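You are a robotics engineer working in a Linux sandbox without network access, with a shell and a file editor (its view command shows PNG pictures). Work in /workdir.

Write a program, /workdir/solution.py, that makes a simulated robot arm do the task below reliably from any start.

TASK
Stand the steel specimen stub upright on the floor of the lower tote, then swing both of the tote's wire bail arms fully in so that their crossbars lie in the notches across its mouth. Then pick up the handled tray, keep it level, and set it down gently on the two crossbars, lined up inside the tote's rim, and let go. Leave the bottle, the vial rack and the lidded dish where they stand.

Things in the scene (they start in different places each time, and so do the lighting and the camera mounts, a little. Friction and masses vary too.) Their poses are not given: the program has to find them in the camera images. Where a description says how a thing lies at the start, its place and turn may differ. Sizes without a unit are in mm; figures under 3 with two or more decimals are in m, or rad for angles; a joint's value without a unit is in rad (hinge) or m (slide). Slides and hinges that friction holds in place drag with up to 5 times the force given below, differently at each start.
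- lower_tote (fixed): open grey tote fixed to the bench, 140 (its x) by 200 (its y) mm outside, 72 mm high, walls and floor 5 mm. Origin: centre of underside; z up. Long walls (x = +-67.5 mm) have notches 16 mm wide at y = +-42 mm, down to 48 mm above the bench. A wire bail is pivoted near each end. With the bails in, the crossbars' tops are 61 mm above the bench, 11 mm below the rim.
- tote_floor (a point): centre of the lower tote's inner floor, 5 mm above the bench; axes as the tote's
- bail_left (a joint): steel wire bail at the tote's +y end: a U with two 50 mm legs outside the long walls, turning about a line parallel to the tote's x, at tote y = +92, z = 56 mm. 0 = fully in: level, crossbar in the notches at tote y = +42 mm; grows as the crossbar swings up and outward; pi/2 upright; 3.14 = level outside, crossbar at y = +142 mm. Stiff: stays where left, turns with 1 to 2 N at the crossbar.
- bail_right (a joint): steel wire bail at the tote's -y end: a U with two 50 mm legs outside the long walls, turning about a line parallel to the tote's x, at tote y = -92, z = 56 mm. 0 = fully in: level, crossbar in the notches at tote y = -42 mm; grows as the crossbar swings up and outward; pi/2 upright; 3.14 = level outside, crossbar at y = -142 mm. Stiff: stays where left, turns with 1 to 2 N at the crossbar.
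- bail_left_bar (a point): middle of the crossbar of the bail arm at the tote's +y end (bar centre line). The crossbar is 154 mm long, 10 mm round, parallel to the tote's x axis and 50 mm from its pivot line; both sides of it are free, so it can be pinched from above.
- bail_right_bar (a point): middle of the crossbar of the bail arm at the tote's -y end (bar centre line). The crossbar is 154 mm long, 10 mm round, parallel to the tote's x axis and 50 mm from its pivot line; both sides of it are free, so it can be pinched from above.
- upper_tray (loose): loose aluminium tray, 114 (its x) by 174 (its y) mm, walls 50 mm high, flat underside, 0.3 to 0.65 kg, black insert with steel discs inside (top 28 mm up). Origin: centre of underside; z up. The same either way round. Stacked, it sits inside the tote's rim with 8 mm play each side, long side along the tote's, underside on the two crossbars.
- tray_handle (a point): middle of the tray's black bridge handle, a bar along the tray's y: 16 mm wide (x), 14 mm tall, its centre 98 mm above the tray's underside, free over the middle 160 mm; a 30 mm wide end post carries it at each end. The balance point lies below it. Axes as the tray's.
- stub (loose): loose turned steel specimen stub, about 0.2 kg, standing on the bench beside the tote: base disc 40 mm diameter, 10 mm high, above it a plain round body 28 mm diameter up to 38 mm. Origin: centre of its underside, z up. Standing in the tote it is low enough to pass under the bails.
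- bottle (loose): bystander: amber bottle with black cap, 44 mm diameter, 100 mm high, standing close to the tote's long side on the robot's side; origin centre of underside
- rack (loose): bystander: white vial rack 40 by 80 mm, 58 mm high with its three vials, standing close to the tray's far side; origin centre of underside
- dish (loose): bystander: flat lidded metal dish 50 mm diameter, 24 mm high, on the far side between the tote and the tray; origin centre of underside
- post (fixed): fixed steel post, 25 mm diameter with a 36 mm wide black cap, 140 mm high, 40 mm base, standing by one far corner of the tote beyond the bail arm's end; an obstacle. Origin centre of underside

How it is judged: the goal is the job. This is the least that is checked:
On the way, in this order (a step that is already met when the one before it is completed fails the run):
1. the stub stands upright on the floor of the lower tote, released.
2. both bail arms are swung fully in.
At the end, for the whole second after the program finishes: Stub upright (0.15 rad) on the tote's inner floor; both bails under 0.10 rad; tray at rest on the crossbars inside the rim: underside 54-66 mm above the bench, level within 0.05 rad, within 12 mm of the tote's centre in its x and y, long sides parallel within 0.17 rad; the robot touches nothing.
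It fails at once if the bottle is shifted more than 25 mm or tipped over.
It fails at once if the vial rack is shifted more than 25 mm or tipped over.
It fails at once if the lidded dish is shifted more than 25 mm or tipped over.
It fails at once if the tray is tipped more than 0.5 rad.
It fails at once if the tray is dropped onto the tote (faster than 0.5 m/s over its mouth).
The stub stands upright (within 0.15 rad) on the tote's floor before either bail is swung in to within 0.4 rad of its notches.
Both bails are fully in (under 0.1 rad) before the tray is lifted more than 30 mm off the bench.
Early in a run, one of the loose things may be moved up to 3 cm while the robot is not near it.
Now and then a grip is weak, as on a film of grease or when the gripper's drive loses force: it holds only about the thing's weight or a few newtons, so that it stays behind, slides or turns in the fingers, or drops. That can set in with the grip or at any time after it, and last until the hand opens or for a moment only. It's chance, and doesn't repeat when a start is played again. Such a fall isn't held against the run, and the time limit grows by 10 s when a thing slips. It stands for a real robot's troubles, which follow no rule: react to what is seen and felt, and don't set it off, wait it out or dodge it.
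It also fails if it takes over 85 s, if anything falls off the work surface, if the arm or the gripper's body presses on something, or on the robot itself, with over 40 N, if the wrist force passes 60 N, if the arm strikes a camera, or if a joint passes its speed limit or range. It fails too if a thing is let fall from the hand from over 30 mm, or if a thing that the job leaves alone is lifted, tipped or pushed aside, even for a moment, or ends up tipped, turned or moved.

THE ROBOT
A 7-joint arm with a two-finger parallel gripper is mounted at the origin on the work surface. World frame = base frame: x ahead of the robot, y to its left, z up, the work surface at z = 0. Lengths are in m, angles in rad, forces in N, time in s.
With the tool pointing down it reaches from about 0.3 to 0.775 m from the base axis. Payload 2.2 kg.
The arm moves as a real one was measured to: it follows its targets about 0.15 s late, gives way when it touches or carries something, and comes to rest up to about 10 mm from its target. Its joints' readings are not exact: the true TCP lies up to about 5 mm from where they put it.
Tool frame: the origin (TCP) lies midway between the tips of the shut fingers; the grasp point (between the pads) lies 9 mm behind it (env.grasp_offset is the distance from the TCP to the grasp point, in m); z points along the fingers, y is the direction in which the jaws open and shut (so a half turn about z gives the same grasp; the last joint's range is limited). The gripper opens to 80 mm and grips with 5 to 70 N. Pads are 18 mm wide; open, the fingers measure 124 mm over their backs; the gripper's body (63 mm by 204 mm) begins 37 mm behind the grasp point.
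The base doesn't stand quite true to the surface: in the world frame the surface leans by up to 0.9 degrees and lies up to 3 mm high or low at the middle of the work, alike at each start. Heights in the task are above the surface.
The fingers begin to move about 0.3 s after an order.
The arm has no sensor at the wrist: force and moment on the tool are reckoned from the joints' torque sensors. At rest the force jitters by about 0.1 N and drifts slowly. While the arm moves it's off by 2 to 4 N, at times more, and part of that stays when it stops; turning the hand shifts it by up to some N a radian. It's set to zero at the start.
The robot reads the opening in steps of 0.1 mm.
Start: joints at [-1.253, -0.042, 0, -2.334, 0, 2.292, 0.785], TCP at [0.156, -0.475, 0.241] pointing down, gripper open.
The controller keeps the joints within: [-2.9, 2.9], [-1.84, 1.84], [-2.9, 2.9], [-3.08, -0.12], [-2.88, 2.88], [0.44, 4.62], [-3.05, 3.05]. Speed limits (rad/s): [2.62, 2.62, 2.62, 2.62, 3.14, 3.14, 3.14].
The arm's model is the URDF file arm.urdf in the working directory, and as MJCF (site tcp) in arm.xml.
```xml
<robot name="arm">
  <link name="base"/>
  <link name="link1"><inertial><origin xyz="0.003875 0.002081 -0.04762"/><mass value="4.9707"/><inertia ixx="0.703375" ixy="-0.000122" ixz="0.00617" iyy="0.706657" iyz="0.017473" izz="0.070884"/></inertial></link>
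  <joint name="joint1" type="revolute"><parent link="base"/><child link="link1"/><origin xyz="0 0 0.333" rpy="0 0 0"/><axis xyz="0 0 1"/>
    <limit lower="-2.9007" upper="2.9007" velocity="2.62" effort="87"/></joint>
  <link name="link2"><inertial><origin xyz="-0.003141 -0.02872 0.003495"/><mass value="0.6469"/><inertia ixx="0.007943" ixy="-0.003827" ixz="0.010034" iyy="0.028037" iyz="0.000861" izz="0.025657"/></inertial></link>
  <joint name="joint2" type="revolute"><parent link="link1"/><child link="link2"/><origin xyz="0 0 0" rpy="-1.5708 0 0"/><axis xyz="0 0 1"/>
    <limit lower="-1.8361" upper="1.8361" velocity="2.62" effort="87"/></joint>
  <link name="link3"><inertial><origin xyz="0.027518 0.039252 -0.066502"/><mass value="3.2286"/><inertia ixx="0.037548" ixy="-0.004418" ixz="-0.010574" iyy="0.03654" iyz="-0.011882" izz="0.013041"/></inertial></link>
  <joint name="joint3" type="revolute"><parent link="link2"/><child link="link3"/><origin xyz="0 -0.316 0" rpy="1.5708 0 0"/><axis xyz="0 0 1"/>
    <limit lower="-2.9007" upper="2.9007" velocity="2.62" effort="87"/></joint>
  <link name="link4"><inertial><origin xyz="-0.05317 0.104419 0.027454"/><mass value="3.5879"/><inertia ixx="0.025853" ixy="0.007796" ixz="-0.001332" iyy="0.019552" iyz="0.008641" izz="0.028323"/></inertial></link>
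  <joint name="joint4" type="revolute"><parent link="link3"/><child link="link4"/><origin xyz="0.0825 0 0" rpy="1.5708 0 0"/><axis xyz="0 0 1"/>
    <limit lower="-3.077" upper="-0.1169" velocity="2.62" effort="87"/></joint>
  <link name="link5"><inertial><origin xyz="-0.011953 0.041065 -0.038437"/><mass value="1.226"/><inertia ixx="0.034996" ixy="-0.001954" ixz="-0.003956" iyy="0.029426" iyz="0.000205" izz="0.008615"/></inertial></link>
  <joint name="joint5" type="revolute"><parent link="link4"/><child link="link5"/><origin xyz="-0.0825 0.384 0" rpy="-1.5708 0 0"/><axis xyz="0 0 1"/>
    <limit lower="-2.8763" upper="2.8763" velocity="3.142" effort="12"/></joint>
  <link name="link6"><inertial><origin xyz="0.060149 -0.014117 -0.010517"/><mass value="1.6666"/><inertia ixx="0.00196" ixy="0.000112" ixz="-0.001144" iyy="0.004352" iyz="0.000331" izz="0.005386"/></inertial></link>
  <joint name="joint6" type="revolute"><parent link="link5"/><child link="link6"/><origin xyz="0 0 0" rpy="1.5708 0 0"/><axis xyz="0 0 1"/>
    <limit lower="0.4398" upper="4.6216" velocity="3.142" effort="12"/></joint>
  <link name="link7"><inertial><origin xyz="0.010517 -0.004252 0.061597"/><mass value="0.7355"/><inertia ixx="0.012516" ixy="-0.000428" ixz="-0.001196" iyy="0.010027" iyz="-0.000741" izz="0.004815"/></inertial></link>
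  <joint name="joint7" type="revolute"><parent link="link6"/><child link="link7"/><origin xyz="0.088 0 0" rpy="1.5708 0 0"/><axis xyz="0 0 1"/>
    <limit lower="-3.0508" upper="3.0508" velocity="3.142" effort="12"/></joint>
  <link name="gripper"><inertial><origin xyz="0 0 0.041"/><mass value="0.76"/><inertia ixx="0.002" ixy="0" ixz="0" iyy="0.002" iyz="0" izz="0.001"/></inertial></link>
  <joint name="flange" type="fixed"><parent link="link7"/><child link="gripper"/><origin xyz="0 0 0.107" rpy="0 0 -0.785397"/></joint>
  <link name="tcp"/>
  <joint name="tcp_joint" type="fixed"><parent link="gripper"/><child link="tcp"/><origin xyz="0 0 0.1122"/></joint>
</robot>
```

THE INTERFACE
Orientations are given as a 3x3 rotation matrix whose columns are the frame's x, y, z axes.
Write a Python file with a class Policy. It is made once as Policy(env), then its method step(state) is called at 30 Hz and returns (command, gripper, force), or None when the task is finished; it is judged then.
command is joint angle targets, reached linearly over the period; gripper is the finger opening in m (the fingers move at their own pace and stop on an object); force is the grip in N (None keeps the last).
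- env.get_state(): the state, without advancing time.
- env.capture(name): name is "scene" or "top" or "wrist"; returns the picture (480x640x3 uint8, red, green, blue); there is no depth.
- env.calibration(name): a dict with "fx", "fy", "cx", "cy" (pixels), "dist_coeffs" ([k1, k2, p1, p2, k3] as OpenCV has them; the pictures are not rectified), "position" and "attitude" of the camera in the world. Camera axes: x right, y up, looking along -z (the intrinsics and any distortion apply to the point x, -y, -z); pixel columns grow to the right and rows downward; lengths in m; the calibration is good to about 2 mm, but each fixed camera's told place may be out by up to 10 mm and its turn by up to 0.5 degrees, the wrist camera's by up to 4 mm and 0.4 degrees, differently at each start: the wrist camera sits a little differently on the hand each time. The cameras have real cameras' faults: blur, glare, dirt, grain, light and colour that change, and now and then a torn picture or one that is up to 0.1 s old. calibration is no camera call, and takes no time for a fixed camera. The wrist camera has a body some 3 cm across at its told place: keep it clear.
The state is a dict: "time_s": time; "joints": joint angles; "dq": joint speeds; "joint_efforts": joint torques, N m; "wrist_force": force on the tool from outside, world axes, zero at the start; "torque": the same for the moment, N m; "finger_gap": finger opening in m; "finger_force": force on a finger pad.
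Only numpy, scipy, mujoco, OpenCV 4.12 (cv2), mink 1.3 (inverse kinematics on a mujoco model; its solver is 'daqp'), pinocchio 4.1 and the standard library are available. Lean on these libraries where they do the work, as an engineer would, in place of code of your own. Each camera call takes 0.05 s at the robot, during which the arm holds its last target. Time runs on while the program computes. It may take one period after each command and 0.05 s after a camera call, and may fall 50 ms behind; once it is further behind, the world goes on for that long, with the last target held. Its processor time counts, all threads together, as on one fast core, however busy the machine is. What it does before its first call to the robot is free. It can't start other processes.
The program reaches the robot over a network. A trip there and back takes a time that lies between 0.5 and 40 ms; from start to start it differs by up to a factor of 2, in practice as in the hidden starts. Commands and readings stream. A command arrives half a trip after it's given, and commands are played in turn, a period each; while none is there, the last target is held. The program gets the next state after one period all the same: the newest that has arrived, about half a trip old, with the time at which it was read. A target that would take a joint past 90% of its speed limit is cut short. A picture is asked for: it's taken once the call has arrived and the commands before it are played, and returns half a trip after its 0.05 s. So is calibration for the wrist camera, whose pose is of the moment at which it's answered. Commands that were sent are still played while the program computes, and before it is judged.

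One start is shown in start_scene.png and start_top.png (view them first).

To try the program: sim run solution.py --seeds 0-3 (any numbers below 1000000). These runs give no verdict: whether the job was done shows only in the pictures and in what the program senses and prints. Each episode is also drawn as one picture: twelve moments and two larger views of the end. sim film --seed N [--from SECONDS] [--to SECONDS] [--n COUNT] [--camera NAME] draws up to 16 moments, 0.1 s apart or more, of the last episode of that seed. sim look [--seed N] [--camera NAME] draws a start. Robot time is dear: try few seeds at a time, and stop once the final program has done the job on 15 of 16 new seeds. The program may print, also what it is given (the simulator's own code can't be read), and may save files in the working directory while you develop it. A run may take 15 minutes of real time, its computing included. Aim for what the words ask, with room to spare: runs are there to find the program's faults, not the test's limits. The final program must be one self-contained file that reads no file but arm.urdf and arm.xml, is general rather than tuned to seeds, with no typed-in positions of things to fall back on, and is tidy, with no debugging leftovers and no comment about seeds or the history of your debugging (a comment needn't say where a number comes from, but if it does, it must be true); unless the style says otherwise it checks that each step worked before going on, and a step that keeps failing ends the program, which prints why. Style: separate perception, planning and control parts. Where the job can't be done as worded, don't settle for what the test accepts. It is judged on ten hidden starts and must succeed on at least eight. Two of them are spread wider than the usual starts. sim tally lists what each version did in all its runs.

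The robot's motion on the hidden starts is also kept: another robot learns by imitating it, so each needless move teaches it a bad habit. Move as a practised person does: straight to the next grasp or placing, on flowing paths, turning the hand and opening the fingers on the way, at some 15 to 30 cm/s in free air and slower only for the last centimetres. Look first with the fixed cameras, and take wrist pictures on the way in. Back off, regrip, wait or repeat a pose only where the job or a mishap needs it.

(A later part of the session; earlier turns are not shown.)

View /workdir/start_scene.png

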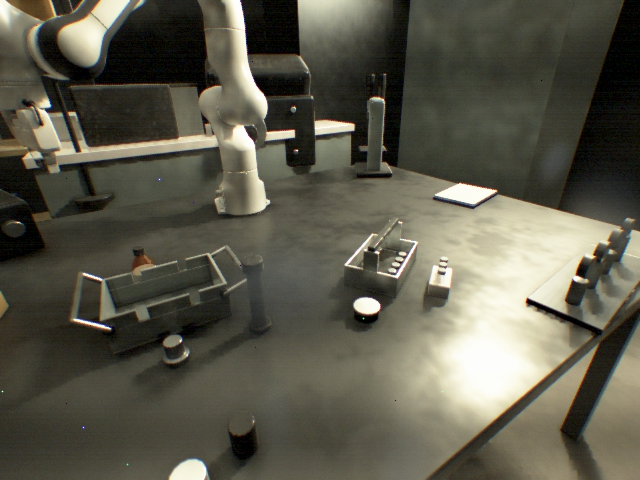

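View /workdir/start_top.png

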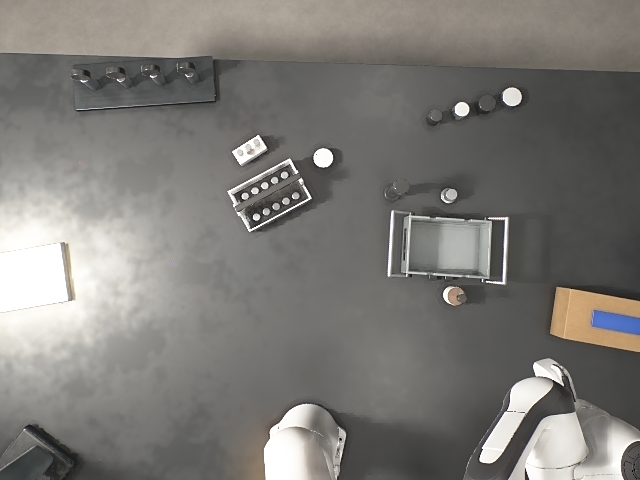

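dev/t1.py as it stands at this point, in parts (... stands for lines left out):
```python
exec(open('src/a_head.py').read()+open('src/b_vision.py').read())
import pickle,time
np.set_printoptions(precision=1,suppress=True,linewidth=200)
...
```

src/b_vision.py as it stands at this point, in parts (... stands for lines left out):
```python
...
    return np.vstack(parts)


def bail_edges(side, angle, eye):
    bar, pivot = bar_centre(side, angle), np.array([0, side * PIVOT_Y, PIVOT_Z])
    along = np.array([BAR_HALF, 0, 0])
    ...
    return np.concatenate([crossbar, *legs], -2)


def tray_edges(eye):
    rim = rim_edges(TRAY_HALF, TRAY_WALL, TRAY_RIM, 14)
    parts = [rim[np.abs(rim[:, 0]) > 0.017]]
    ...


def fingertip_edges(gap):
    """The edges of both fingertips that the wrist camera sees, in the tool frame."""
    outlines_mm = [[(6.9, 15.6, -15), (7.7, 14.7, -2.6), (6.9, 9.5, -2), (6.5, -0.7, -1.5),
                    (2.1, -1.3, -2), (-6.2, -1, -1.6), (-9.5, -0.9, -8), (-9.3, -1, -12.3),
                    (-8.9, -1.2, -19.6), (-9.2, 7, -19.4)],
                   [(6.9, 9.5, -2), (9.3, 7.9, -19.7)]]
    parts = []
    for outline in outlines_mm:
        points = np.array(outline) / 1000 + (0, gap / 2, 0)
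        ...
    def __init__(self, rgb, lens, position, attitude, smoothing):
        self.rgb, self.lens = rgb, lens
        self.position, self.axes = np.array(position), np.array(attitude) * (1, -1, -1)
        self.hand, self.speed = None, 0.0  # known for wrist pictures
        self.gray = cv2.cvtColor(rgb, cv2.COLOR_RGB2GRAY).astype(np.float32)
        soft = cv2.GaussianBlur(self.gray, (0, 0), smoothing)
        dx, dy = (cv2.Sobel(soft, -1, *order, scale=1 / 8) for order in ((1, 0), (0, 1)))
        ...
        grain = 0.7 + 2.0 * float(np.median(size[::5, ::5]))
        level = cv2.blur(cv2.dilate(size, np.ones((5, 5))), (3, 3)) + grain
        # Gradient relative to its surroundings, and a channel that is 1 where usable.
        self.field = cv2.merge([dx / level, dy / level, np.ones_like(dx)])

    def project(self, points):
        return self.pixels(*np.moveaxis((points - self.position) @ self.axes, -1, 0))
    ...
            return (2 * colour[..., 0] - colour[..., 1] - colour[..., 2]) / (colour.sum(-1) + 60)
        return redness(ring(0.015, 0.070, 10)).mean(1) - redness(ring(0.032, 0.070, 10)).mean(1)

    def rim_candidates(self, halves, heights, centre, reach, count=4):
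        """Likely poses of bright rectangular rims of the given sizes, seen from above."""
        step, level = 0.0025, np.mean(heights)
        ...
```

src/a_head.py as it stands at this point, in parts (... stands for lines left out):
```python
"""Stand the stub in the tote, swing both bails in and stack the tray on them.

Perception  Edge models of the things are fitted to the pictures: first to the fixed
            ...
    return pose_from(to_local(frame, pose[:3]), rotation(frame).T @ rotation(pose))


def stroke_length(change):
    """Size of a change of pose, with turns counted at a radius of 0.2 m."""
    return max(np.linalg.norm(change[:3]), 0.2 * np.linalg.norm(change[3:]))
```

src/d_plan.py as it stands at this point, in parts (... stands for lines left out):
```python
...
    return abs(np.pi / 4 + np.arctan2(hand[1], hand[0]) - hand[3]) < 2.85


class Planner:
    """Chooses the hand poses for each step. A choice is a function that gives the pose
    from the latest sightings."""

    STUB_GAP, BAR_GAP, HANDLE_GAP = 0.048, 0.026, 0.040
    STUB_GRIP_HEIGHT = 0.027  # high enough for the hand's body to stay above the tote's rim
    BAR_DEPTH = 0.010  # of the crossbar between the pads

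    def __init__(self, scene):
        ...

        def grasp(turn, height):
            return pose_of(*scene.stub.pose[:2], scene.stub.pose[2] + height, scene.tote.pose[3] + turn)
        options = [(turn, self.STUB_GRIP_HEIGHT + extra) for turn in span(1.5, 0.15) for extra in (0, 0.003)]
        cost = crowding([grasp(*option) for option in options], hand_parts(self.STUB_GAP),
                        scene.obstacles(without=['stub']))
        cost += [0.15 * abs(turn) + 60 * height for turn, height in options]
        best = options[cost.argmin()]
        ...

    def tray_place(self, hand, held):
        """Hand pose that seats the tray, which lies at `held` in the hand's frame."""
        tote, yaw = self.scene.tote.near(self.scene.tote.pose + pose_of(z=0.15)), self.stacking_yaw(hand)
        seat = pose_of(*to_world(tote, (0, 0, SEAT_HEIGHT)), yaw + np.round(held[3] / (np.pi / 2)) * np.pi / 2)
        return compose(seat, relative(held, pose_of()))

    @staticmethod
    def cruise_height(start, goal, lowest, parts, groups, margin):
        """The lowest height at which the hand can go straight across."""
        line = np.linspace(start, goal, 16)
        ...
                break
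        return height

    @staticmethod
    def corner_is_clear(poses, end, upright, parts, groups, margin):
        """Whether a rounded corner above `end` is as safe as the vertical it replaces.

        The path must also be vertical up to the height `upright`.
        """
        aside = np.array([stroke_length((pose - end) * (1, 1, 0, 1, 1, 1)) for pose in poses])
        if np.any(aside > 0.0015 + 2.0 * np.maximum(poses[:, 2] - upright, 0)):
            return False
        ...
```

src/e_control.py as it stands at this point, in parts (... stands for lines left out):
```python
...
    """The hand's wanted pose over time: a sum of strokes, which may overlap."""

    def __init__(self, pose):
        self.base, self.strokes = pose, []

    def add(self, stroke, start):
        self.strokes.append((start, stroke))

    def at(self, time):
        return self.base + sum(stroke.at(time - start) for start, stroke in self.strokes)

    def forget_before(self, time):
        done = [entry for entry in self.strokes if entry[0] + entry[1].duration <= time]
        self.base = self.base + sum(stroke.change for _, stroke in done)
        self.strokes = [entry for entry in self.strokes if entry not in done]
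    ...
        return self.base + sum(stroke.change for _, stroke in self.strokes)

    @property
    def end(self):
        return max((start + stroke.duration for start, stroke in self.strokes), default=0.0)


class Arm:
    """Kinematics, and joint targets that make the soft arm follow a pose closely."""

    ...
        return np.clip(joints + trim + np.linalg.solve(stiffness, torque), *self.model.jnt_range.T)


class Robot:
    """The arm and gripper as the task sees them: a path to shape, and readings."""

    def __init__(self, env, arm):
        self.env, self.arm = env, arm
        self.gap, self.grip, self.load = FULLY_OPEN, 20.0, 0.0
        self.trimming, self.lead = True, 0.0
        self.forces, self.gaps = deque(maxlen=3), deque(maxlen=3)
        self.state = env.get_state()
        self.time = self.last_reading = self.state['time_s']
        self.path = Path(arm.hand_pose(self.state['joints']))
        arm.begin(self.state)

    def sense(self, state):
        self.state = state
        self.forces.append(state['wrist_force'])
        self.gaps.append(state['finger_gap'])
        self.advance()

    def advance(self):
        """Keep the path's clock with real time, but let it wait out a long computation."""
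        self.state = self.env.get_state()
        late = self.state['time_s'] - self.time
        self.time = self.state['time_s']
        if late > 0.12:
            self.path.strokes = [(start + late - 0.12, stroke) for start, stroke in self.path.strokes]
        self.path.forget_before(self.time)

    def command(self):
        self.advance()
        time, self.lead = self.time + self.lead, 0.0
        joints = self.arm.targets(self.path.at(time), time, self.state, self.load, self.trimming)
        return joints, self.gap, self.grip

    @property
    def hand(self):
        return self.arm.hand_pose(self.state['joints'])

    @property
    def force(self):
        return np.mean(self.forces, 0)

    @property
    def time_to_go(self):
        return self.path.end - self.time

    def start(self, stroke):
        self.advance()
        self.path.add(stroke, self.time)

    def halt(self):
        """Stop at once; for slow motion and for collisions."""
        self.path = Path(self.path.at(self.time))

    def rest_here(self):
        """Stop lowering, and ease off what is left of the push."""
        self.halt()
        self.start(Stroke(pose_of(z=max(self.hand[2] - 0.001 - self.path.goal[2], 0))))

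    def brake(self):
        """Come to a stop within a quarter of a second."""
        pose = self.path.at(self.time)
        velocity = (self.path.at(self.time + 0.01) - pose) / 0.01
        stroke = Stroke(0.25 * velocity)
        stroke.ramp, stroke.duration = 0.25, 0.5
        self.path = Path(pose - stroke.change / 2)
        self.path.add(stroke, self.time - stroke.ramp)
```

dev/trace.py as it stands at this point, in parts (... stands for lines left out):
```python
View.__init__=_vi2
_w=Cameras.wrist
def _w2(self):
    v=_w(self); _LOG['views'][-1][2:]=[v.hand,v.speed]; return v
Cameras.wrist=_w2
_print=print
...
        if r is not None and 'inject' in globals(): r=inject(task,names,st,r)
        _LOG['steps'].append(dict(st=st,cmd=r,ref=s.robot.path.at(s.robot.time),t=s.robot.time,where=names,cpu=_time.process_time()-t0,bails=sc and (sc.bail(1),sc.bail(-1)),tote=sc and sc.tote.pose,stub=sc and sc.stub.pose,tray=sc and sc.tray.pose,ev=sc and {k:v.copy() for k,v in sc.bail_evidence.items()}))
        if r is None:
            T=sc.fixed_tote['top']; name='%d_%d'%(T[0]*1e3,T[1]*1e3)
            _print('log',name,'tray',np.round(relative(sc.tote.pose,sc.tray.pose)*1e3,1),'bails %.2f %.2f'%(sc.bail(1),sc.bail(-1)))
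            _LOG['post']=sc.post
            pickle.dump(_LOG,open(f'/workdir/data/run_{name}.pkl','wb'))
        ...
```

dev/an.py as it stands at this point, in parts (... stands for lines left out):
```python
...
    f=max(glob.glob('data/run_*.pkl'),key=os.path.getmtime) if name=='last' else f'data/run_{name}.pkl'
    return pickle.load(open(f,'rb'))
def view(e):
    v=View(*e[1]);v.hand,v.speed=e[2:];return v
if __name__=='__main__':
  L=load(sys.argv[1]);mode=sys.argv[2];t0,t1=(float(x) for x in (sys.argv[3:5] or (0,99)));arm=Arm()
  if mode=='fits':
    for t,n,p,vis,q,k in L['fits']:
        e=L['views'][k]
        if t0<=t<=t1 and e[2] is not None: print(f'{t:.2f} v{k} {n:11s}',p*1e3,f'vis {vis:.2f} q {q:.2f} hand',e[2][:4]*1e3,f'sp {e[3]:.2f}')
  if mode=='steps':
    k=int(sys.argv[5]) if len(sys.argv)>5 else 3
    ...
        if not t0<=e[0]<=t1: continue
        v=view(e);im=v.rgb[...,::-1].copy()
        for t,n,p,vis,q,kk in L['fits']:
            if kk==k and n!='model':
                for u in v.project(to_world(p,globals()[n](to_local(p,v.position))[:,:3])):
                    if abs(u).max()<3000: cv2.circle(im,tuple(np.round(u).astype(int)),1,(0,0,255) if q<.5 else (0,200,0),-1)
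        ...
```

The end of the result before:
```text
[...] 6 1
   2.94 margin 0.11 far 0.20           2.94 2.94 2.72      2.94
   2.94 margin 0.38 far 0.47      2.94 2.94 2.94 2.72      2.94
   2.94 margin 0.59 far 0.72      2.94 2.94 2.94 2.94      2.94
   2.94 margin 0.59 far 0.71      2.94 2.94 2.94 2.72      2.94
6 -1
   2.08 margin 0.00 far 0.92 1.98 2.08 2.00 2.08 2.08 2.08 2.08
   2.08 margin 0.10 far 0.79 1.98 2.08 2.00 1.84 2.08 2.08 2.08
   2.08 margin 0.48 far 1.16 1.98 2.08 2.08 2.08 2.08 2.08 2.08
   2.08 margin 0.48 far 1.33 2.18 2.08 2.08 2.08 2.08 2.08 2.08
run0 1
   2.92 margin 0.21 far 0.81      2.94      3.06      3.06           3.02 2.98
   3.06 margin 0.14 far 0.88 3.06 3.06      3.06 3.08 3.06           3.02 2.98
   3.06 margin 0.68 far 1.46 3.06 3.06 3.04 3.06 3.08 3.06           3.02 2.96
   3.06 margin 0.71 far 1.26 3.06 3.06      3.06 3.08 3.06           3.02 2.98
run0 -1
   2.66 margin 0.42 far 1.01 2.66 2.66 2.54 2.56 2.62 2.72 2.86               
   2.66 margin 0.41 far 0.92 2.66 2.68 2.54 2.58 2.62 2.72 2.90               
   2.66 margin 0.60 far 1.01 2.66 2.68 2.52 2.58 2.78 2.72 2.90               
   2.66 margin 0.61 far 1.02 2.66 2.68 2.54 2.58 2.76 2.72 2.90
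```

```bash
cd /workdir; cat > dev/ed.py <<'E'
def edit(f,*pairs):
    f='/workdir/src/'+f;s=open(f).read()
    for p in pairs:
        if len(p)==2:
            assert p[0] in s,p[0]
            s=s.replace(*p)
        else:
            a=s.index(p[0]);b=s.index(p[1],a) if p[1] else len(s);s=s[:a]+p[2]+s[b:]
    open(f,'w').write(s)
E
python - <<'E'
import sys;sys.path.insert(0,'dev')
from ed import edit
edit('b_vision.py',
('def bail_edges','def tray_edges','''def crossbar_edges(side, angle, eye, radius=BAR_RADIUS):
    bar, along = bar_centre(side, angle), np.array([BAR_HALF - BAR_RADIUS, 0, 0])
    return rod_edges(bar - along, bar + along, radius, eye, 14)


def leg_edges(side, angle, eye):
    bar, pivot = bar_centre(side, angle), np.array([0, side * PIVOT_Y, PIVOT_Z])
    return np.concatenate([rod_edges(0.7 * pivot + 0.3 * bar + end, bar + end, LEG_RADIUS, eye, 5)
                           for end in np.outer((1, -1), (BAR_HALF, 0, 0))], -2)


'''),
('''        self.hand, self.speed = None, 0.0  # known for wrist pictures
''',''),
('''        self.field = cv2.merge([dx / level, dy / level, np.ones_like(dx)])
''','''        self.field = cv2.merge([dx / level, dy / level, np.ones_like(dx)])
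'''),
('''    def rim_candidates''','''    def rim_candidates'''))
open('src/b_vision.py','a').write('''class WristView(View):
    """A wrist picture. `hands` are the hand's poses at the ages that the picture may have."""

    AGES = np.linspace(0, 0.1, 6)

    def __init__(self, rgb, lens, mount, hands, gap):
        self.hands, self.hand = hands, hands[0]
        self.speed = distance(hands[0], hands[-1]) / self.AGES[-1]
        self.drift = sideways(hands[0], hands[-1])
        position, attitude = mount
        super().__init__(rgb, lens, to_world(self.hand, position), rotation(self.hand) @ attitude, 1.2)
        inner = gap / 2 - 0.003
        for side in (1, -1):
            tip = grid((-0.010, 0.010), (side * inner, side * (inner + 0.020)), [0.0])
            root = grid((-0.012, 0.012), (side * inner, side * (inner + 0.030)), [BODY_HEIGHT])
            self.hide(to_world(self.hand, np.vstack([tip, root])))
        self.hide(to_world(self.hand, grid((-0.01, 0.016), (-0.1, 0.1), [BODY_HEIGHT])))


''')
edit('b_vision.py',('''that the wrist camera sees, in the tool frame."""''','''that the wrist camera sees, in the hand's frame."""'''),
('''    outlines_mm =''','''    parts = []''','''    outlines_mm = [[(6.9, 15.6, 15), (7.7, 14.7, 2.6), (6.9, 9.5, 2), (6.5, -0.7, 1.5),
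                    (2.1, -1.3, 2), (-6.2, -1, 1.6), (-9.5, -0.9, 8), (-9.3, -1, 12.3),
                    (-8.9, -1.2, 19.6), (-9.2, 7, 19.4)],
                   [(6.9, 9.5, 2), (9.3, 7.9, 19.7)]]
'''))
edit('a_head.py',('def stroke_length','def wrap','''def distance(a, b=np.zeros(6)):
    """Distance between two poses, with turns counted at a radius of 0.2 m."""
    return max(np.linalg.norm((a - b)[:3]), 0.2 * np.linalg.norm((a - b)[3:]))


def sideways(a, b):
    """Distance between two poses apart from their heights."""
    return distance((a - b) * (1, 1, 0, 1, 1, 1))


'''))
edit('c_scene.py',
('class Track:','class Scene:','''class Track:
    """A thing's pose: a rough guess until there are wrist sightings to average.

    A picture may be older than it seems, so a sighting is a pose for each possible age.
    The ages are taken on which the sightings agree best.
    """

    AGE_ODDS = np.where(WristView.AGES == 0, 1.0, 0.2)

    def __init__(self, guess):
        self.pose, self.sightings, self.is_sure = guess, [], False

    def add(self, pose, view, level_known=False):
        seen = relative(view.hand, pose)
        by_age = np.array([compose(hand, seen) for hand in view.hands])
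        if level_known:
            ray = pose[:3] - view.position
            by_age[:, :3] += np.outer((pose[2] - by_age[:, 2]) / ray[2], ray)
            by_age[:, 3:] = 0
        self.sightings.append((by_age, view.hand, view.speed, view.drift))
        self.pose, self.is_sure = self.estimate(view.hand)

    def estimate(self, hand):
        """The pose, favouring sightings from near `hand`, where the arm errs alike; and
        whether a picture taken without sideways motion bears it out."""
        by_age, hands, speeds, drifts = map(np.array, zip(*self.sightings[-24:]))
        marks = by_age[..., :4] * (1, 1, 1, 0.1)
        apart = np.linalg.norm(marks.reshape(-1, 1, 1, 4) - marks, axis=-1)
        agreement = self.AGE_ODDS * np.exp(-0.5 * (apart / 0.003) ** 2)
        recency = 0.8 ** np.arange(len(by_age))[::-1]
        best = agreement[(np.log(0.02 + agreement.max(-1)) @ recency).argmax()]
        away = np.linalg.norm(hands[:, :3] - hand[:3], axis=1)
        weights = best.max(1) / ((0.001 + 0.01 * speeds) ** 2 + (0.03 * away) ** 2)
        pose = np.average(by_age[np.arange(len(by_age)), best.argmax(1)], 0, weights)
        return pose, bool(np.any((drifts < 0.005) & (best.max(1) > 0.1)))


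'''),
('        self.fixed_tote = {}\n',''),
('''        self.fixed_tote = {'top': self.tote.pose,''','''
        places =''','''        self.tote_in_side_view = side.fit(rough, tote_edges, self.RIGID, (3, 2, 2))[0]
        self.weigh_bails(side, self.tote_in_side_view)
        views = [(top, self.tote.pose), (side, self.tote_in_side_view)]
'''),
('    def whole_tote_edges','    def bail(','''    def whole_tote_edges(self, eye):
        bars = [crossbar_edges(side, self.bail(side), eye) for side in BAIL_SIDES]
        return np.vstack([tote_edges(eye)[::2], *bars])

    def weigh_bails(self, view, tote):
        """Add a picture's evidence for each bail angle.

        A highlight along a bar looks like its outline, but has more edges outside it.
        """
        eye = to_local(tote, view.position)
        for side in BAIL_SIDES:
            outline, *outside = (view.score(tote, crossbar_edges(side, self.ANGLES, eye, BAR_RADIUS + extra))
                                 for extra in (0, 0.0025, 0.004))
            legs = view.score(tote, leg_edges(side, self.ANGLES, eye))
            self.bail_evidence[side] += 0.6 * (outline - 0.4 * sum(outside)) + 0.4 * legs

'''),
('    def see_tote','    def tray_in_hand','''    def see_tote(self, view):
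        if len(self.tote.sightings) >= 3:
            rough = view.search(self.tote.pose, self.whole_tote_edges, 0.006 + view.drift, 0.002)
        else:
            rough = view.search(self.tote.pose, self.whole_tote_edges, 0.030, 0.002, turns=self.TURNS[::2])
        pose, in_view, matched = view.fit(rough, tote_edges, self.RIGID)
        if in_view < 0.4 or matched < 0.5:
            return
        before = self.tote.pose
        self.tote.add(pose, view)
        for track in (self.stub, self.tray):
            if not track.sightings:
                track.pose = track.pose + pose_of(*(self.tote.pose - before)[:4])
        self.weigh_bails(view, pose)

    def is_over_tote(self, points):
        return outside_by(to_local(self.tote.pose, points), TOTE_HALF) < 0

    def standing_at(self, place):
        """Pose of a stub that stands here, on the bench or on the tote's floor."""
        return pose_of(*place[:2], self.tote.pose[2] + TOTE_WALL * self.is_over_tote(place[:3]))

    def see_stub(self, view, reach=0.04):
        rough = view.search(self.standing_at(self.stub.pose), stub_edges, reach, 0.002)
        pose, in_view, matched = view.fit(rough, stub_edges, self.UPRIGHT)
        if in_view > 0.7 and matched > 0.6:
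            self.stub.add(pose, view, level_known=True)

    def find_stub(self, view):
        """Look for a stub that got away, standing anywhere round its last known place."""
        places = self.standing_at(self.stub.pose)[:3] + grid(span(0.14, 0.002), span(0.14, 0.002))
        places[:, 2] = self.tote.pose[2] + TOTE_WALL * self.is_over_tote(places)
        best = places[view.score_area(pose_of(), stub_edges, places).argmax()]
        pose, in_view, matched = view.fit(pose_of(*best), stub_edges, self.UPRIGHT)
        if in_view > 0.7 and matched > 0.65:
            self.stub.add(pose, view, level_known=True)

    def see_tray(self, view):
        # Pictures from afar are too coarse to be worth a search for a turned tray.
        for turns in ((0.0,), span(0.16, 0.04))[:1 + (view.drift < 0.005)]:
            rough = view.search(self.tray.pose, tray_edges, 0.039, 0.003, turns=turns)
            pose, in_view, matched = view.fit(rough, tray_edges, self.RIGID)
            if in_view > 0.6 and matched > 0.5:
                self.tray.add(pose, view)
                return

    def find_tray(self, view):
        """Look for a tray that got away: on the bench, on the tote, or askew between."""
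        def few_edges(eye):
            return tray_edges(eye)[::2]
        level = self.tote.pose[2]
        lies = [(0.0, 0.0, 0.0), (SEAT_HEIGHT, 0.0, 0.0), (TOTE_RIM, 0.0, 0.0)]
        lies += [(height, *tilt) for height, size in ((0.012, 0.15), (0.025, 0.3), (0.066, 0.08), (0.066, 0.2))
                 for tilt in ((size, 0), (-size, 0), (0, size), (0, -size))]
        best = 0.5
        for height, pitch, roll in lies:
            start = pose_of(*self.tray.pose[:2], level + height, self.tray.pose[3], pitch, roll)
            pose = view.search(start, few_edges, 0.07, 0.0035, turns=span(0.2, 0.05))
            for reaches in ((8, 6, 5, 4), (4, 3, 2, 2)):
                pose, in_view, matched = view.fit(pose, tray_edges, (0.01, 0.01, 0.01, 0.04, 0.05, 0.05), reaches)
            if in_view > 0.6 and matched > best:
                best, self.tray = matched, Track(pose)
                self.tray.add(pose, view)
            if best > 0.75:
                return

    def tray_is_seated(self):
        seated = relative(self.tote.pose, self.tray.pose)
        return bool(self.tray.sightings and np.abs(seated[:2]).max() < 0.011
                    and abs(seated[2] - SEAT_HEIGHT) < 0.0045 and np.abs(seated[4:]).max() < 0.04
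                    and abs(wrap(seated[3], np.pi)) < 0.12)

'''),
('''        shifts = grid([0.0], span(0.006''','''        freedom = (0.004, 0.004, 0.004, 0.01, 0.015, 0.015)
        pose, _, matched = view.fit(swung(0.0), tray_edges, freedom)
        if matched > 0.7:
            return relative(view.hand, pose)
        shifts = grid([0.0], span(0.006'''),
('view.fit(rough, tray_edges, (0.004, 0.004, 0.004, 0.01, 0.015, 0.015))','view.fit(rough, tray_edges, freedom)'),
('class Cameras:','','''class Cameras:
    """Takes pictures and gives each its camera pose."""

    def __init__(self, env, robot):
        self.env, self.robot = env, robot
        self.lens = env.calibration('wrist')
        self.mount = (to_local(robot.hand, self.lens['position']),
                      rotation(robot.hand).T @ self.lens['attitude'])

    def calibrate_mount(self):
        """Correct the wrist camera's place on the hand by where it sees the fingertips."""
        def model(eye):
            return fingertip_edges(self.robot.finger_gap)
        for _ in range(4):
            view = View(self.env.capture('wrist'), self.lens, *self.mount, 1.3)
            rough = view.search(pose_of(), model, 0.005, 0.001, heights=span(0.005, 0.00125))
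            tips, _, matched = view.fit(rough, model, np.full(6, 0.003))
            if matched > 0.6:
                self.mount = (to_local(tips, self.mount[0]), rotation(tips).T @ self.mount[1])
                return

    def fixed(self, name):
        lens = self.env.calibration(name)
        return View(self.env.capture(name), lens, lens['position'], lens['attitude'], 0.8)

    def wrist(self):
        rgb = self.env.capture('wrist')
        self.robot.advance()
        hands = [self.robot.hand_ago(CAPTURE_TIME + age) for age in WristView.AGES]
        return WristView(rgb, self.lens, self.mount, hands, self.robot.finger_gap)


'''))
edit('d_plan.py',
('np.array([stroke_length((pose - end) * (1, 1, 0, 1, 1, 1)) for pose in poses])','np.array([sideways(pose, end) for pose in poses])'),
('BAR_DEPTH = 0.010  # of the crossbar between the pads','BAR_DEPTH = 0.013  # deep between the pads: the turning crossbar rolls towards the tips'),
('''for extra in (0, 0.003)]
''','''for extra in (0, 0.003)]
        options = [option for option in options if wrist_can_turn(grasp(*option))]
'''),
('''        tote, yaw = self.scene.tote.near(self.scene.tote.pose + pose_of(z=0.15)), self.stacking_yaw(hand)
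''','''        tote, _ = self.scene.tote.estimate(self.scene.tote.pose + pose_of(z=0.15))
        yaw = self.stacking_yaw(hand)
'''))
edit('e_control.py',('stroke_length(change)','distance(change)'),
('class Robot:','','''class Robot:
    """The arm and gripper as the task sees them: a path to shape, and readings."""

    def __init__(self, env):
        self.arm = Arm()
        self.env, self.state = env, env.get_state()
        self.time = self.state['time_s']
        self.gap, self.grip, self.load = FULLY_OPEN, 20.0, 0.0
        self.trimming, self.lead = True, 0.0
        self.readings = deque([self.state], maxlen=8)
        self.path = Path(self.hand)
        self.arm.begin(self.state)

    def advance(self):
        """Read the state. The path keeps real time, but waits out a long computation."""
        self.state = self.env.get_state()
        elapsed, self.time = self.state['time_s'] - self.time, self.state['time_s']
        if elapsed > 0:
            self.readings.append(self.state)
        if elapsed > 0.12:
            self.path.delay(elapsed - 0.12)
        self.path.forget_before(self.time)

    def command(self):
        self.advance()
        time, self.lead = self.time + self.lead, 0.0
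        joints = self.arm.targets(self.path.at(time), time, self.state, self.load, self.trimming)
        return joints, self.gap, self.grip

    @property
    def hand(self):
        return self.arm.hand_pose(self.state['joints'])

    def hand_ago(self, age):
        times = [state['time_s'] for state in self.readings]
        joints = np.array([state['joints'] for state in self.readings])
        return self.arm.hand_pose([np.interp(self.time - age, times, q) for q in joints.T])

    @property
    def force(self):
        return np.mean([state['wrist_force'] for state in list(self.readings)[-3:]], 0)

    @property
    def finger_gap(self):
        return self.state['finger_gap']

    @property
    def fingers_have_stopped(self):
        return np.ptp([state['finger_gap'] for state in list(self.readings)[-3:]]) < 0.0004

    @property
    def grip_is_weak(self):
        return max(state['finger_force'] for state in list(self.readings)[-3:]) < 0.4 * self.grip

    @property
    def time_to_go(self):
        return self.path.end - self.time

    def start(self, stroke):
        self.advance()
        self.path.add(stroke, self.time)

    def yield_to_contact(self):
        """Stop, and ease off what is left of a downward push."""
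        self.path = Path(self.path.at(self.time))
        self.start(Stroke(pose_of(z=max(self.hand[2] - 0.001 - self.path.goal[2], 0))))

    def brake(self):
        """Come to a stop within a quarter of a second."""
        pose = self.path.at(self.time)
        velocity = (self.path.at(self.time + 0.01) - pose) / 0.01
        stroke = Stroke(0.25 * velocity)
        stroke.ramp, stroke.duration = 0.25, 0.5
        self.path = Path(pose - stroke.change / 2)
        self.path.add(stroke, self.time - stroke.ramp)


'''),
('''        self.base, self.strokes = pose, []
''','''        self.base, self.strokes, self.end = pose, [], 0.0
'''),
('''        self.strokes.append((start, stroke))
''','''        self.strokes.append((start, stroke))
        self.end = max(self.end, start + stroke.duration)

    def delay(self, time):
        self.strokes = [(start + time, stroke) for start, stroke in self.strokes]
        self.end += time
'''),
('''
    @property
    def end(self):
        return max((start + stroke.duration for start, stroke in self.strokes), default=0.0)
''',''))
E
cat > src/f_task.py <<'E'
# ======================================================================================
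# Task
# ======================================================================================
class Moves:
    """Guarded moves, as generators: each `yield` lets one control period pass."""

    MARGIN = 0.018  # kept from all things while travelling
    GATE = 0.045  # height above a goal at which a descent can still be stopped clear of it
    PICTURE_INTERVAL = 0.25

    def __init__(self, robot, cameras, scene):
        self.robot, self.cameras, self.scene = robot, cameras, scene
        self.held, self.held_gap, self.held_box, self.picked_at = None, 0.0, None, None
        self.upright = 0.0  # the hand leaves its last place vertically up to this height
        self.last_picture = 0.0
        self.free_forces = None  # the recent forces, while nothing should be touched

    def tick(self):
        """Let one period pass, watching for slips and collisions."""
        yield
        robot = self.robot
        if self.held and abs(robot.finger_gap - self.held_gap) > 0.004:
            robot.brake()
            raise Mishap(f'the {self.held} slipped out of the fingers')
        if self.free_forces is not None:
            self.free_forces.append(robot.force)
            push = robot.force - np.median(self.free_forces, 0)
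            if push[2] > 9 or np.linalg.norm(push) > 18:
                robot.yield_to_contact()
                raise Mishap('the hand met something on its way')
        if self.held_box and robot.grip_is_weak and sideways(robot.hand, self.picked_at) < 0.01:
            yield from self.put_back()

    def finish(self, early=0.0):
        while self.robot.time_to_go > early:
            yield from self.tick()

    def picture(self):
        """Take a wrist picture, with the target set ahead to bridge the wait for it."""
        self.robot.lead = PERIOD
        yield from self.tick()
        self.last_picture = self.robot.time
        return self.cameras.wrist()

    def is_near(self, pose):
        return np.linalg.norm(self.robot.hand[:2] - pose[:2]) < 0.19

    def travel(self, aim, gap, above, look, ready=lambda: True, sure=lambda: True, also_near=None):
        """Go up, across and down to aim() in one flowing move, steering by wrist pictures.

        The hand comes in at least `above` the goal. It starts down once ready(), and passes
        the gate once sure() and in line. Returns shortly before the hand arrives.
        """
        robot, goal = self.robot, aim()
        start, groups = robot.path.goal, self.scene.obstacles(without=[self.held])
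        parts = hand_parts(max(gap, robot.finger_gap), self.held_box)
        self.free_forces = deque(maxlen=30)

        def may_start(stroke, end, upright, horizon):
            poses = np.array([robot.path.at(robot.time + t) + stroke.at(t) for t in np.linspace(0, horizon, 12)])
            return robot.time_to_go <= 0 or corner_is_clear(poses, end, upright, parts, groups, self.MARGIN)

        def picture_is_due():
            if not (self.is_near(goal) or (also_near is not None and self.is_near(also_near))):
                return False
            needed_now = not sure() and sideways(robot.hand, robot.hand_ago(0.1)) < 0.006
            interval = 0.12 if needed_now else self.PICTURE_INTERVAL
            return robot.time > self.last_picture + interval and robot.hand[2] > self.upright + 0.015

        cruise = cruise_height(start, goal, max(goal[2] + above, self.upright + 0.01), parts, groups, self.MARGIN)
        if cruise > start[2]:
            robot.start(Stroke(pose_of(z=cruise - start[2]), 0.22, 0.45))
        across = Stroke(np.r_[goal[:2], cruise, goal[3:]] - robot.path.goal)
        while not may_start(across, start, self.upright, robot.time_to_go):
            yield from self.tick()
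        robot.start(across)
        if not self.held:
            robot.gap, parts = gap, hand_parts(gap)

        descending, may_pass, deadline = False, ready, robot.path.end + 2.5
        while True:
            if not descending:
                down = Stroke(pose_of(z=goal[2] - robot.path.goal[2]), 0.15, 0.3)
                if may_pass() and may_start(down, goal, goal[2] + max(0.025, above - 0.035), down.duration):
                    robot.start(down)
                    descending = True
                elif robot.time > deadline:
                    raise Mishap('the wrist camera does not find it')
            elif robot.path.at(robot.time)[2] < goal[2] + self.GATE:
                if sure() and (above <= self.GATE or sideways(robot.path.at(robot.time + 0.2), goal) < 0.005):
                    break
                robot.brake()
                robot.start(Stroke((goal - robot.path.goal) * (1, 1, 0, 1, 1, 1)))
                descending, may_pass = False, sure
            if picture_is_due():
                look((yield from self.picture()))
                goal, groups = aim(), self.scene.obstacles(without=[self.held])
                change = (goal - robot.path.goal) * (1, 1, descending, 1, 1, 1)
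                if distance(change) > 0.0005:
                    robot.start(Stroke(change, 0.12, 0.2))
            else:
                yield from self.tick()
            if robot.path.at(robot.time)[2] > self.upright + 0.015:
                self.upright = 0.0
        yield from self.finish(early=0.28)

    def close_on(self, name, width, force):
        robot = self.robot
        robot.gap, robot.grip = 0.0, force
        deadline = robot.time + 1.5
        yield from self.finish()
        while (robot.grip_is_weak or not robot.fingers_have_stopped) and robot.time < deadline:
            yield from self.tick()
        if abs(robot.finger_gap - width) > 0.004:
            raise Mishap(f'the fingers missed the {name}')
        if robot.grip_is_weak:
            raise Mishap(f'the grip on the {name} is weak')
        self.held, self.held_gap, self.picked_at = name, robot.finger_gap, robot.path.goal
        self.upright = robot.hand[2] + 0.010

    def put_back(self):
        """Lower a thing in a failing grip back onto the place it was just lifted from."""
        robot, name, self.held_box, self.free_forces = self.robot, self.held, None, None
        robot.brake()
        robot.start(Stroke(self.picked_at - robot.path.goal, 0.12, 0.3))
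        yield from self.finish()
        raise Mishap(f'the grip on the {name} grew weak')

    def set_down(self, aim, creep, press, look):
        """Carry what is held to `creep` above aim(), then lower it slowly until it bears."""
        robot = self.robot
        yield from self.travel(lambda: aim() + pose_of(z=creep), 0.0, 0.02, look)
        self.free_forces, self.held_box = None, None
        robot.start(Stroke(pose_of(z=-creep - 0.012), 0.03, 0.15))
        recent = deque([robot.force[2]], maxlen=14)
        while robot.force[2] - np.median(list(recent)[:8]) < press and robot.time_to_go > -0.15:
            yield from self.tick()
            recent.append(robot.force[2])
        robot.yield_to_contact()
        robot.trimming = False

    def let_go(self, gap):
        """Open the fingers, and return as soon as they are free."""
        robot = self.robot
        self.held = self.held_box = self.free_forces = None
        robot.gap, robot.load = gap, 0.0
        free, deadline = min(robot.finger_gap + 0.002, gap - 0.001), robot.time + 1.0
        while robot.finger_gap < free and robot.time < deadline:
            yield from self.tick()
        robot.trimming, self.upright = True, robot.hand[2] + 0.020

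    def rise_to(self, height):
        self.robot.start(Stroke(pose_of(z=max(height - self.robot.path.goal[2], 0)), 0.2, 0.4))
        yield from self.finish()


class Task:
    """The steps of the job, in order, each tried again after a mishap."""

    TRIES = 4
    BAIL_IS_IN = 0.08

    def __init__(self, env, robot):
        self.robot, self.cameras = robot, Cameras(env, robot)
        self.scene = self.planner = self.moves = None

    def run(self):
        self.cameras.calibrate_mount()
        self.scene = self.survey()
        self.planner, self.moves = Planner(self.scene), Moves(self.robot, self.cameras, self.scene)
        tries = Counter()
        while not self.scene.tray_is_seated():
            name, step = self.next_step()
            tries[name] += 1
            if tries[name] > self.TRIES:
                raise Failure(f'could not {name} in {self.TRIES} tries')
            try:
                yield from step
            except Mishap as mishap:
                print(f'Trying to {name}: {mishap}.')
                yield from self.recover()

    def survey(self):
        for tries_left in (2, 1, 0):
            try:
                return Scene(self.cameras.fixed('top'), self.cameras.fixed('scene'))
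            except Failure:
                if not tries_left:
                    raise

    def next_step(self):
        scene = self.scene
        if not scene.is_over_tote(scene.stub.pose[:3]):
            return 'stand the stub in the tote', self.stand_stub()
        if self.bails_out():
            towards_tray = to_local(scene.tote.pose, scene.tray.pose[:3])[1]
            side = min(self.bails_out(), key=lambda side: side * towards_tray)
            return f'swing in the {"left" if side > 0 else "right"} bail', self.swing_bail(side)
        return 'stack the tray', self.stack_tray()

    def bails_out(self):
        return [side for side in BAIL_SIDES if self.scene.bail(side) > self.BAIL_IS_IN]

    def stand_stub(self):
        """Put the stub into the tote. It is checked on the way to the first bail."""
        robot, scene, planner, moves = self.robot, self.scene, self.planner, self.moves
        grasp, planned_for = planner.stub_grasp(), None

        def look(view):
            nonlocal grasp, planned_for
            if not scene.stub.is_sure:
                scene.see_tote(view)
            scene.see_stub(view)
            place = to_local(scene.tote.pose, scene.stub.pose[:3])
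            if planned_for is None or np.linalg.norm(place - planned_for) > 0.005:
                grasp, planned_for = planner.stub_grasp(), place

        yield from moves.travel(lambda: grasp(), planner.STUB_GAP, 0.14, look, also_near=scene.tote.pose,
                                ready=lambda: scene.stub.sightings and scene.tote.sightings,
                                sure=lambda: scene.stub.is_sure)
        yield from moves.close_on('stub', 2 * STUB_RADIUS, force=40)
        height = robot.hand[2] - scene.stub.pose[2]
        moves.held_box, robot.load = (0, 0, STUB_BASE_RADIUS, STUB_BASE_RADIUS, -height), 2.0
        try:
            yield from moves.set_down(planner.stub_place(robot.path.goal, height), 0.008, 3.5, scene.see_tote)
        finally:
            scene.stub = Track(scene.standing_at(robot.hand))
        yield from moves.let_go(planner.STUB_GAP - 0.004)

    def swing_bail(self, side):
        """Pinch a crossbar and lead it into its notches. It is checked on the way onward."""
        robot, scene, planner, moves = self.robot, self.scene, self.planner, self.moves
        arc = planner.bail_arc(side)

        def look(view):
            scene.see_tote(view)
            if not scene.stub.sightings:
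                scene.see_stub(view, reach=0.024)

        yield from moves.travel(lambda: arc(scene.bail(side)), planner.BAR_GAP, moves.GATE, look,
                                ready=lambda: scene.stub.sightings)
        yield from moves.close_on('crossbar', 2 * BAR_RADIUS, force=20)
        first, last = scene.bail(side), -0.04
        begin, rest = arc(first), robot.force
        robot.start(Stroke(arc(last) - begin, 0.10, 0.25, length=BAIL_LEG * (first - last),
                           curve=lambda share: arc(first + share * (last - first)) - begin))
        pressing_from = robot.path.end - 0.25
        robot.path.add(Stroke(pose_of(z=-0.014), 0.04, 0.16), pressing_from)
        robot.trimming, moves.free_forces = False, None
        try:
            while robot.time_to_go > -0.15:
                push = robot.force - rest
                if robot.time > pressing_from + 0.25 and push[2] > 16:
                    break
                if np.linalg.norm(push) > 35:
                    robot.yield_to_contact()
                    raise Mishap('the bail is jammed')
                yield from moves.tick()
        except Mishap:
            _, y, z = to_local(scene.tote.pose, robot.hand[:3])
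            felt = np.pi / 2 + np.arctan2(side * y - PIVOT_Y, z + PAD_HEIGHT - PIVOT_Z)
            scene.bail_was_moved(side, felt, doubt=1.2)
            raise
        scene.bail_was_moved(side, 0.0, doubt=0.6)
        robot.yield_to_contact()
        yield from moves.let_go(planner.BAR_GAP)

    def stack_tray(self):
        robot, scene, planner, moves = self.robot, self.scene, self.planner, self.moves

        def look(view):
            if moves.is_near(scene.tote.pose) and not scene.is_over_tote(scene.tray.pose[:3]):
                scene.see_tote(view)
                if self.bails_out():
                    robot.brake()
                    raise Mishap('a bail is not fully in')
            if moves.is_near(scene.tray.pose):
                scene.see_tray(view)

        yield from moves.travel(planner.tray_grasp(robot.path.goal), planner.HANDLE_GAP, 0.10, look,
                                also_near=scene.tote.pose, ready=lambda: scene.tray.sightings,
                                sure=lambda: scene.tray.is_sure)
        yield from moves.close_on('tray', 2 * HANDLE_HALF_WIDTH, force=65)
        start, held = robot.path.goal, relative(robot.hand, scene.tray.pose)
        held[1], held[3:] = 0, (np.sign(held[3]) * np.pi / 2, 0, 0)
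        moves.held_box, robot.load = (held[0], 0, TRAY_HALF[1], TRAY_HALF[0], held[2]), 4.7
        moves.upright = max(moves.upright, start[2] - scene.tray.pose[2] + RACK_TOP + 0.005)

        def look_at_load(view):
            nonlocal held
            held = scene.tray_in_hand(view, held)

        try:
            yield from moves.set_down(lambda: planner.tray_place(start, held), 0.015, 4.5, look_at_load)
        finally:
            scene.tray = Track(compose(robot.hand, held))
        yield from moves.let_go(planner.HANDLE_GAP + 0.01)
        yield from moves.rise_to(robot.hand[2] + 0.06)
        for _ in range(3):
            scene.see_tray((yield from moves.picture()))
            if scene.tray_is_seated():
                return
        raise Mishap('the tray is not seated on the crossbars')

    def recover(self):
        """Open the hand, rise clear, and look afresh at the thing that was being handled."""
        robot, scene, moves = self.robot, self.scene, self.moves
        stub_is_in = scene.is_over_tote(scene.stub.pose[:3]) and scene.stub.sightings
        yield from moves.let_go(float(np.clip(robot.finger_gap + 0.012, 0.026, FULLY_OPEN)))
        if not stub_is_in:
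            scene.stub = Track(scene.stub.pose)
            yield from self.search('stub', 0.18, scene.find_stub)
        elif self.bails_out():
            yield from moves.rise_to(0.15)
            scene.weigh_bails(self.cameras.fixed('scene'), scene.tote_in_side_view)
            scene.see_tote((yield from moves.picture()))
        else:
            scene.tray = Track(scene.tray.pose)
            yield from self.search('tray', 0.25, scene.find_tray)

    def search(self, name, height, find):
        """Look for a thing from above its last known place, then from either side of that."""
        robot, scene, moves = self.robot, self.scene, self.moves
        last_known = getattr(scene, name).pose
        yield from moves.rise_to(height)
        for aside in (0.0, -0.06, 0.06):
            place = last_known[:2] + aside * rotation(robot.path.goal)[:2, 0]
            if np.linalg.norm(place - robot.path.goal[:2]) > 0.04:
                robot.start(Stroke(pose_of(*(place - robot.path.goal[:2]))))
            yield from moves.finish(early=-0.2)
            view = yield from moves.picture()
            if name == 'stub':
                scene.see_tote(view)
            find(view)
            if getattr(scene, name).sightings:
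                return
        raise Failure(f'the {name} is not to be found upright; it may have fallen over')


class Policy:
    def __init__(self, env):
        self.robot = Robot(env)
        self.steps = Task(env, self.robot).run()

    def step(self, state):
        self.robot.advance()
        try:
            next(self.steps)
        except StopIteration:
            print('Done: the stub is in the tote, the bails are in and the tray sits on them.')
            return None
        except Failure as failure:
            print(f'Stopped: {failure}.')
            return None
        return self.robot.command()
E
python - <<'E'
import sys,textwrap;sys.path.insert(0,'dev')
from ed import edit
s=open('src/d_plan.py').read()
a=s.index('    @staticmethod\n    def cruise_height');tail=textwrap.dedent(s[a:].replace('    @staticmethod\n','')).strip().replace('\n\ndef ','\n\n\ndef ')
s=s[:a].rstrip()+'\n\n\n';s=s.replace('class Planner:',tail+'\n\n\nclass Planner:');open('src/d_plan.py','w').write(s)
s=open('dev/trace.py').read()
s=s.replace("[v.hand,v.speed]; return v","[v.hands,self.robot.finger_gap,self.mount]; return v").replace("T=sc.fixed_tote['top']; name='%d_%d'%(T[0]*1e3,T[1]*1e3)","T=[s for s in _LOG['steps'] if s['tote'] is not None][0]['tote']; name='%d_%d'%(T[0]*1e3,T[1]*1e3)").replace("np.round(relative(sc.tote.pose,sc.tray.pose)*1e3,1)","np.round(relative(sc.tote.pose,sc.tray.pose)*1e3,1).tolist()")
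open('dev/trace.py','w').write(s)
s=open('dev/an.py').read()
s=s.replace("v=View(*e[1]);v.hand,v.speed=e[2:];return v","return View(*e[1]) if e[2] is None else WristView(e[1][0],e[1][1],e[4],e[2],e[3])").replace("e[2][:4]*1e3,f'sp {e[3]:.2f}'","e[2][0][:4]*1e3,f'sp {distance(e[2][0],e[2][-1])*10:.2f} drift {sideways(e[2][0],e[2][-1])*1e3:.0f}'").replace("n!='model'","n in globals()")
open('dev/an.py','w').write(s)
E
sh dev/build.sh; sim run traced.py --seeds 0;  python dev/an.py last fits
```

```text
seed 0: ran (25.09 s, 0.44 s of it while the program computed)
  peaks (forces smoothed over 0.04 s; joint_speed as a share of its limit): {'wrist_N': 22.74, 'joint_speed': 0.4}
  printed:
    23.7 Done: the stub is in the tote, the bails are in and the tray sits on them.
    log 530_-115 tray [0.2, -1.3, 61.7, -0.1, 2.4, -5.3] bails -0.03 -0.01
seed 0 drawn, picture: /workdir/pics/film_32_0.png
1 run
2.39 v3 tote_edges  [ 524.  -116.3    0.6 -263.    -4.6    2.7] vis 0.65 q 0.89 hand [ 468.  -277.6  195.8 -667.4] sp 0.27 drift 27
2.39 v3 stub_edges  [ 659.8 -145.     0.6    0.     0.     0. ] vis 0.84 q 0.92 hand [ 468.  -277.6  195.8 -667.4] sp 0.27 drift 27
2.68 v4 tote_edges  [ 523.5 -118.7    0.8 -264.7   -5.6    4. ] vis 0.81 q 1.00 hand [ 532.6 -235.7  186.2 -543.3] sp 0.26 drift 26
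2.68 v4 stub_edges  [ 659.2 -148.1    0.8    0.     0.     0. ] vis 1.00 q 0.98 hand [ 532.6 -235.7  186.2 -543.3] sp 0.26 drift 26
2.98 v5 tote_edges  [ 525.4 -121.1    1.3 -266.8   -6.1    4.3] vis 0.61 q 0.82 hand [ 592.  -188.6  177.1 -389.4] sp 0.25 drift 25
2.98 v5 stub_edges  [ 660.5 -149.7    1.     0.     0.     0. ] vis 1.00 q 0.88 hand [ 592.  -188.6  177.1 -389.4] sp 0.25 drift 25
3.27 v6 tote_edges  [ 527.1 -121.9    2.8 -267.2   -6.     3.1] vis 0.15 q 0.83 hand [ 648.  -156.2  155.8 -288.5] sp 0.20 drift 17
3.27 v6 stub_edges  [ 660.2 -151.5    1.     0.     0.     0. ] vis 1.00 q 1.00 hand [ 648.  -156.2  155.8 -288.5] sp 0.20 drift 17
3.50 v7 tote_edges  [ 527.2 -122.     1.3 -267.5   -5.6    3.4] vis 0.10 q 1.00 hand [ 660.5 -149.5  119.4 -265.4] sp 0.16 drift 2
3.50 v7 stub_edges  [ 660.9 -151.8    1.     0.     0.     0. ] vis 1.00 q 0.95 hand [ 660.5 -149.5  119.4 -265.4] sp 0.16 drift 2
5.03 v8 tote_edges  [ 517.  -123.5    0.9 -265.2   -5.6    3.9] vis 0.00 q 0.00 hand [ 661.3 -151.8   41.1 -266. ] sp 0.10 drift 0
5.32 v9 tote_edges  [ 526.6 -120.2    1.2 -268.5   -5.6    3.4] vis 0.16 q 0.67 hand [ 644.2 -149.   102.9 -265.7] sp 0.25 drift 13
5.61 v10 tote_edges  [ 527.  -120.2    1.1 -267.8   -7.8    2.1] vis 0.62 q 0.91 hand [ 577.9 -140.1  127.  -265.8] sp 0.24 drift 24
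5.91 v11 tote_edges  [ 526.1 -118.7   -0.  -266.3   -7.4    1.8] vis 0.70 q 0.96 hand [ 543.8 -135.4   99.5 -265.9] sp 0.12 drift 3
7.60 v12 tote_edges  [ 525.8 -118.6    0.6 -268.2   -7.6    1.6] vis 0.31 q 0.69 hand [ 547.  -138.3   51.8 -266.6] sp 0.15 drift 3
7.60 v12 stub_edges  [ 545.5 -135.2    5.4    0.     0.     0. ] vis 1.00 q 0.56 hand [ 547.  -138.3   51.8 -266.6] sp 0.15 drift 3
7.89 v13 tote_edges  [ 524.6 -119.2    1.5 -268.2   -9.8    2.5] vis 0.45 q 0.73 hand [ 519.7 -182.3  105.7 -268.2] sp 0.28 drift 24
7.89 v13 stub_edges  [ 544.9 -135.3    5.8    0.     0.     0. ] vis 1.00 q 0.74 hand [ 519.7 -182.3  105.7 -268.2] sp 0.28 drift 24
11.82 v14 tote_edges  [ 526.  -115.3    0.2 -266.8   -7.6    2.9] vis 0.37 q 0.34 hand [ 503.9 -154.2   74.  -265.8] sp 0.17 drift 2
12.12 v15 tote_edges  [ 527.7 -116.2    0.9 -264.9   -8.7    4.5] vis 0.83 q 0.76 hand [ 515.7 -111.3   97.5 -266. ] sp 0.23 drift 23
12.42 v16 tote_edges  [ 534.6 -102.7    0.8 -267.1   -7.7    5.6] vis 0.48 q 0.79 hand [ 542.9  -37.2   93.5 -266.6] sp 0.25 drift 25
16.51 v17 tote_edges  [ 530.1 -119.3    1.3 -265.3   -6.9    2.8] vis 0.35 q 0.56 hand [ 538.7  -78.3   69.3 -265.5] sp 0.16 drift 1
16.68 v18 tote_edges  [ 513.6 -120.3    0.6 -260.6   -7.2   -1.2] vis 0.66 q 0.30 hand [ 539.1  -69.7  108.6 -241.2] sp 0.26 drift 7
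16.98 v19 tote_edges  [ 529.4 -116.1    1.3 -264.6   -4.4    7.2] vis 0.86 q 0.82 hand [535.5  -5.3 170.  -70.6] sp 0.32 drift 27
17.56 v21 tray_edges  [ 523.9  283.1    2.3 -843.7   -2.1    0.9] vis 0.98 q 0.76 hand [534.1 152.5 187.5 364.8] sp 0.26 drift 26
17.86 v22 tray_edges  [ 524.8  286.6    3.3 -834.5    2.6    1. ] vis 1.00 q 0.58 hand [531.  232.  188.4 584.3] sp 0.25 drift 25
18.16 v23 tray_edges  [ 526.6  285.3    1.7 -840.9    2.7    2.6] vis 0.96 q 0.93 hand [524.2 279.5 174.6 721.9] sp 0.13 drift 9
18.32 v24 tray_edges  [ 526.6  285.1    2.6 -841.6   -3.8    5. ] vis 0.91 q 0.94 hand [525.6 284.2 151.  736.2] sp 0.16 drift 2
20.88 v25 tray_edges  [ 526.1   59.6  120.2 -518.7    4.2   -0.2] vis 0.64 q 0.88 hand [ 526.3   59.2  208.6 1052.2] sp 0.27 drift 27
21.18 v26 tray_edges  [ 525.9  -20.6  120.5 -404.6    0.2    1.7] vis 0.64 q 0.92 hand [ 525.9  -21.1  208.6 1167.2] sp 0.26 drift 26
23.73 v27 tray_edges  [ 526.8 -118.8   62.6 -265.6   -4.3   -0.7] vis 0.95 q 0.86 hand [ 525.9 -117.8  212.  1304.6] sp 0.01 drift 0
```

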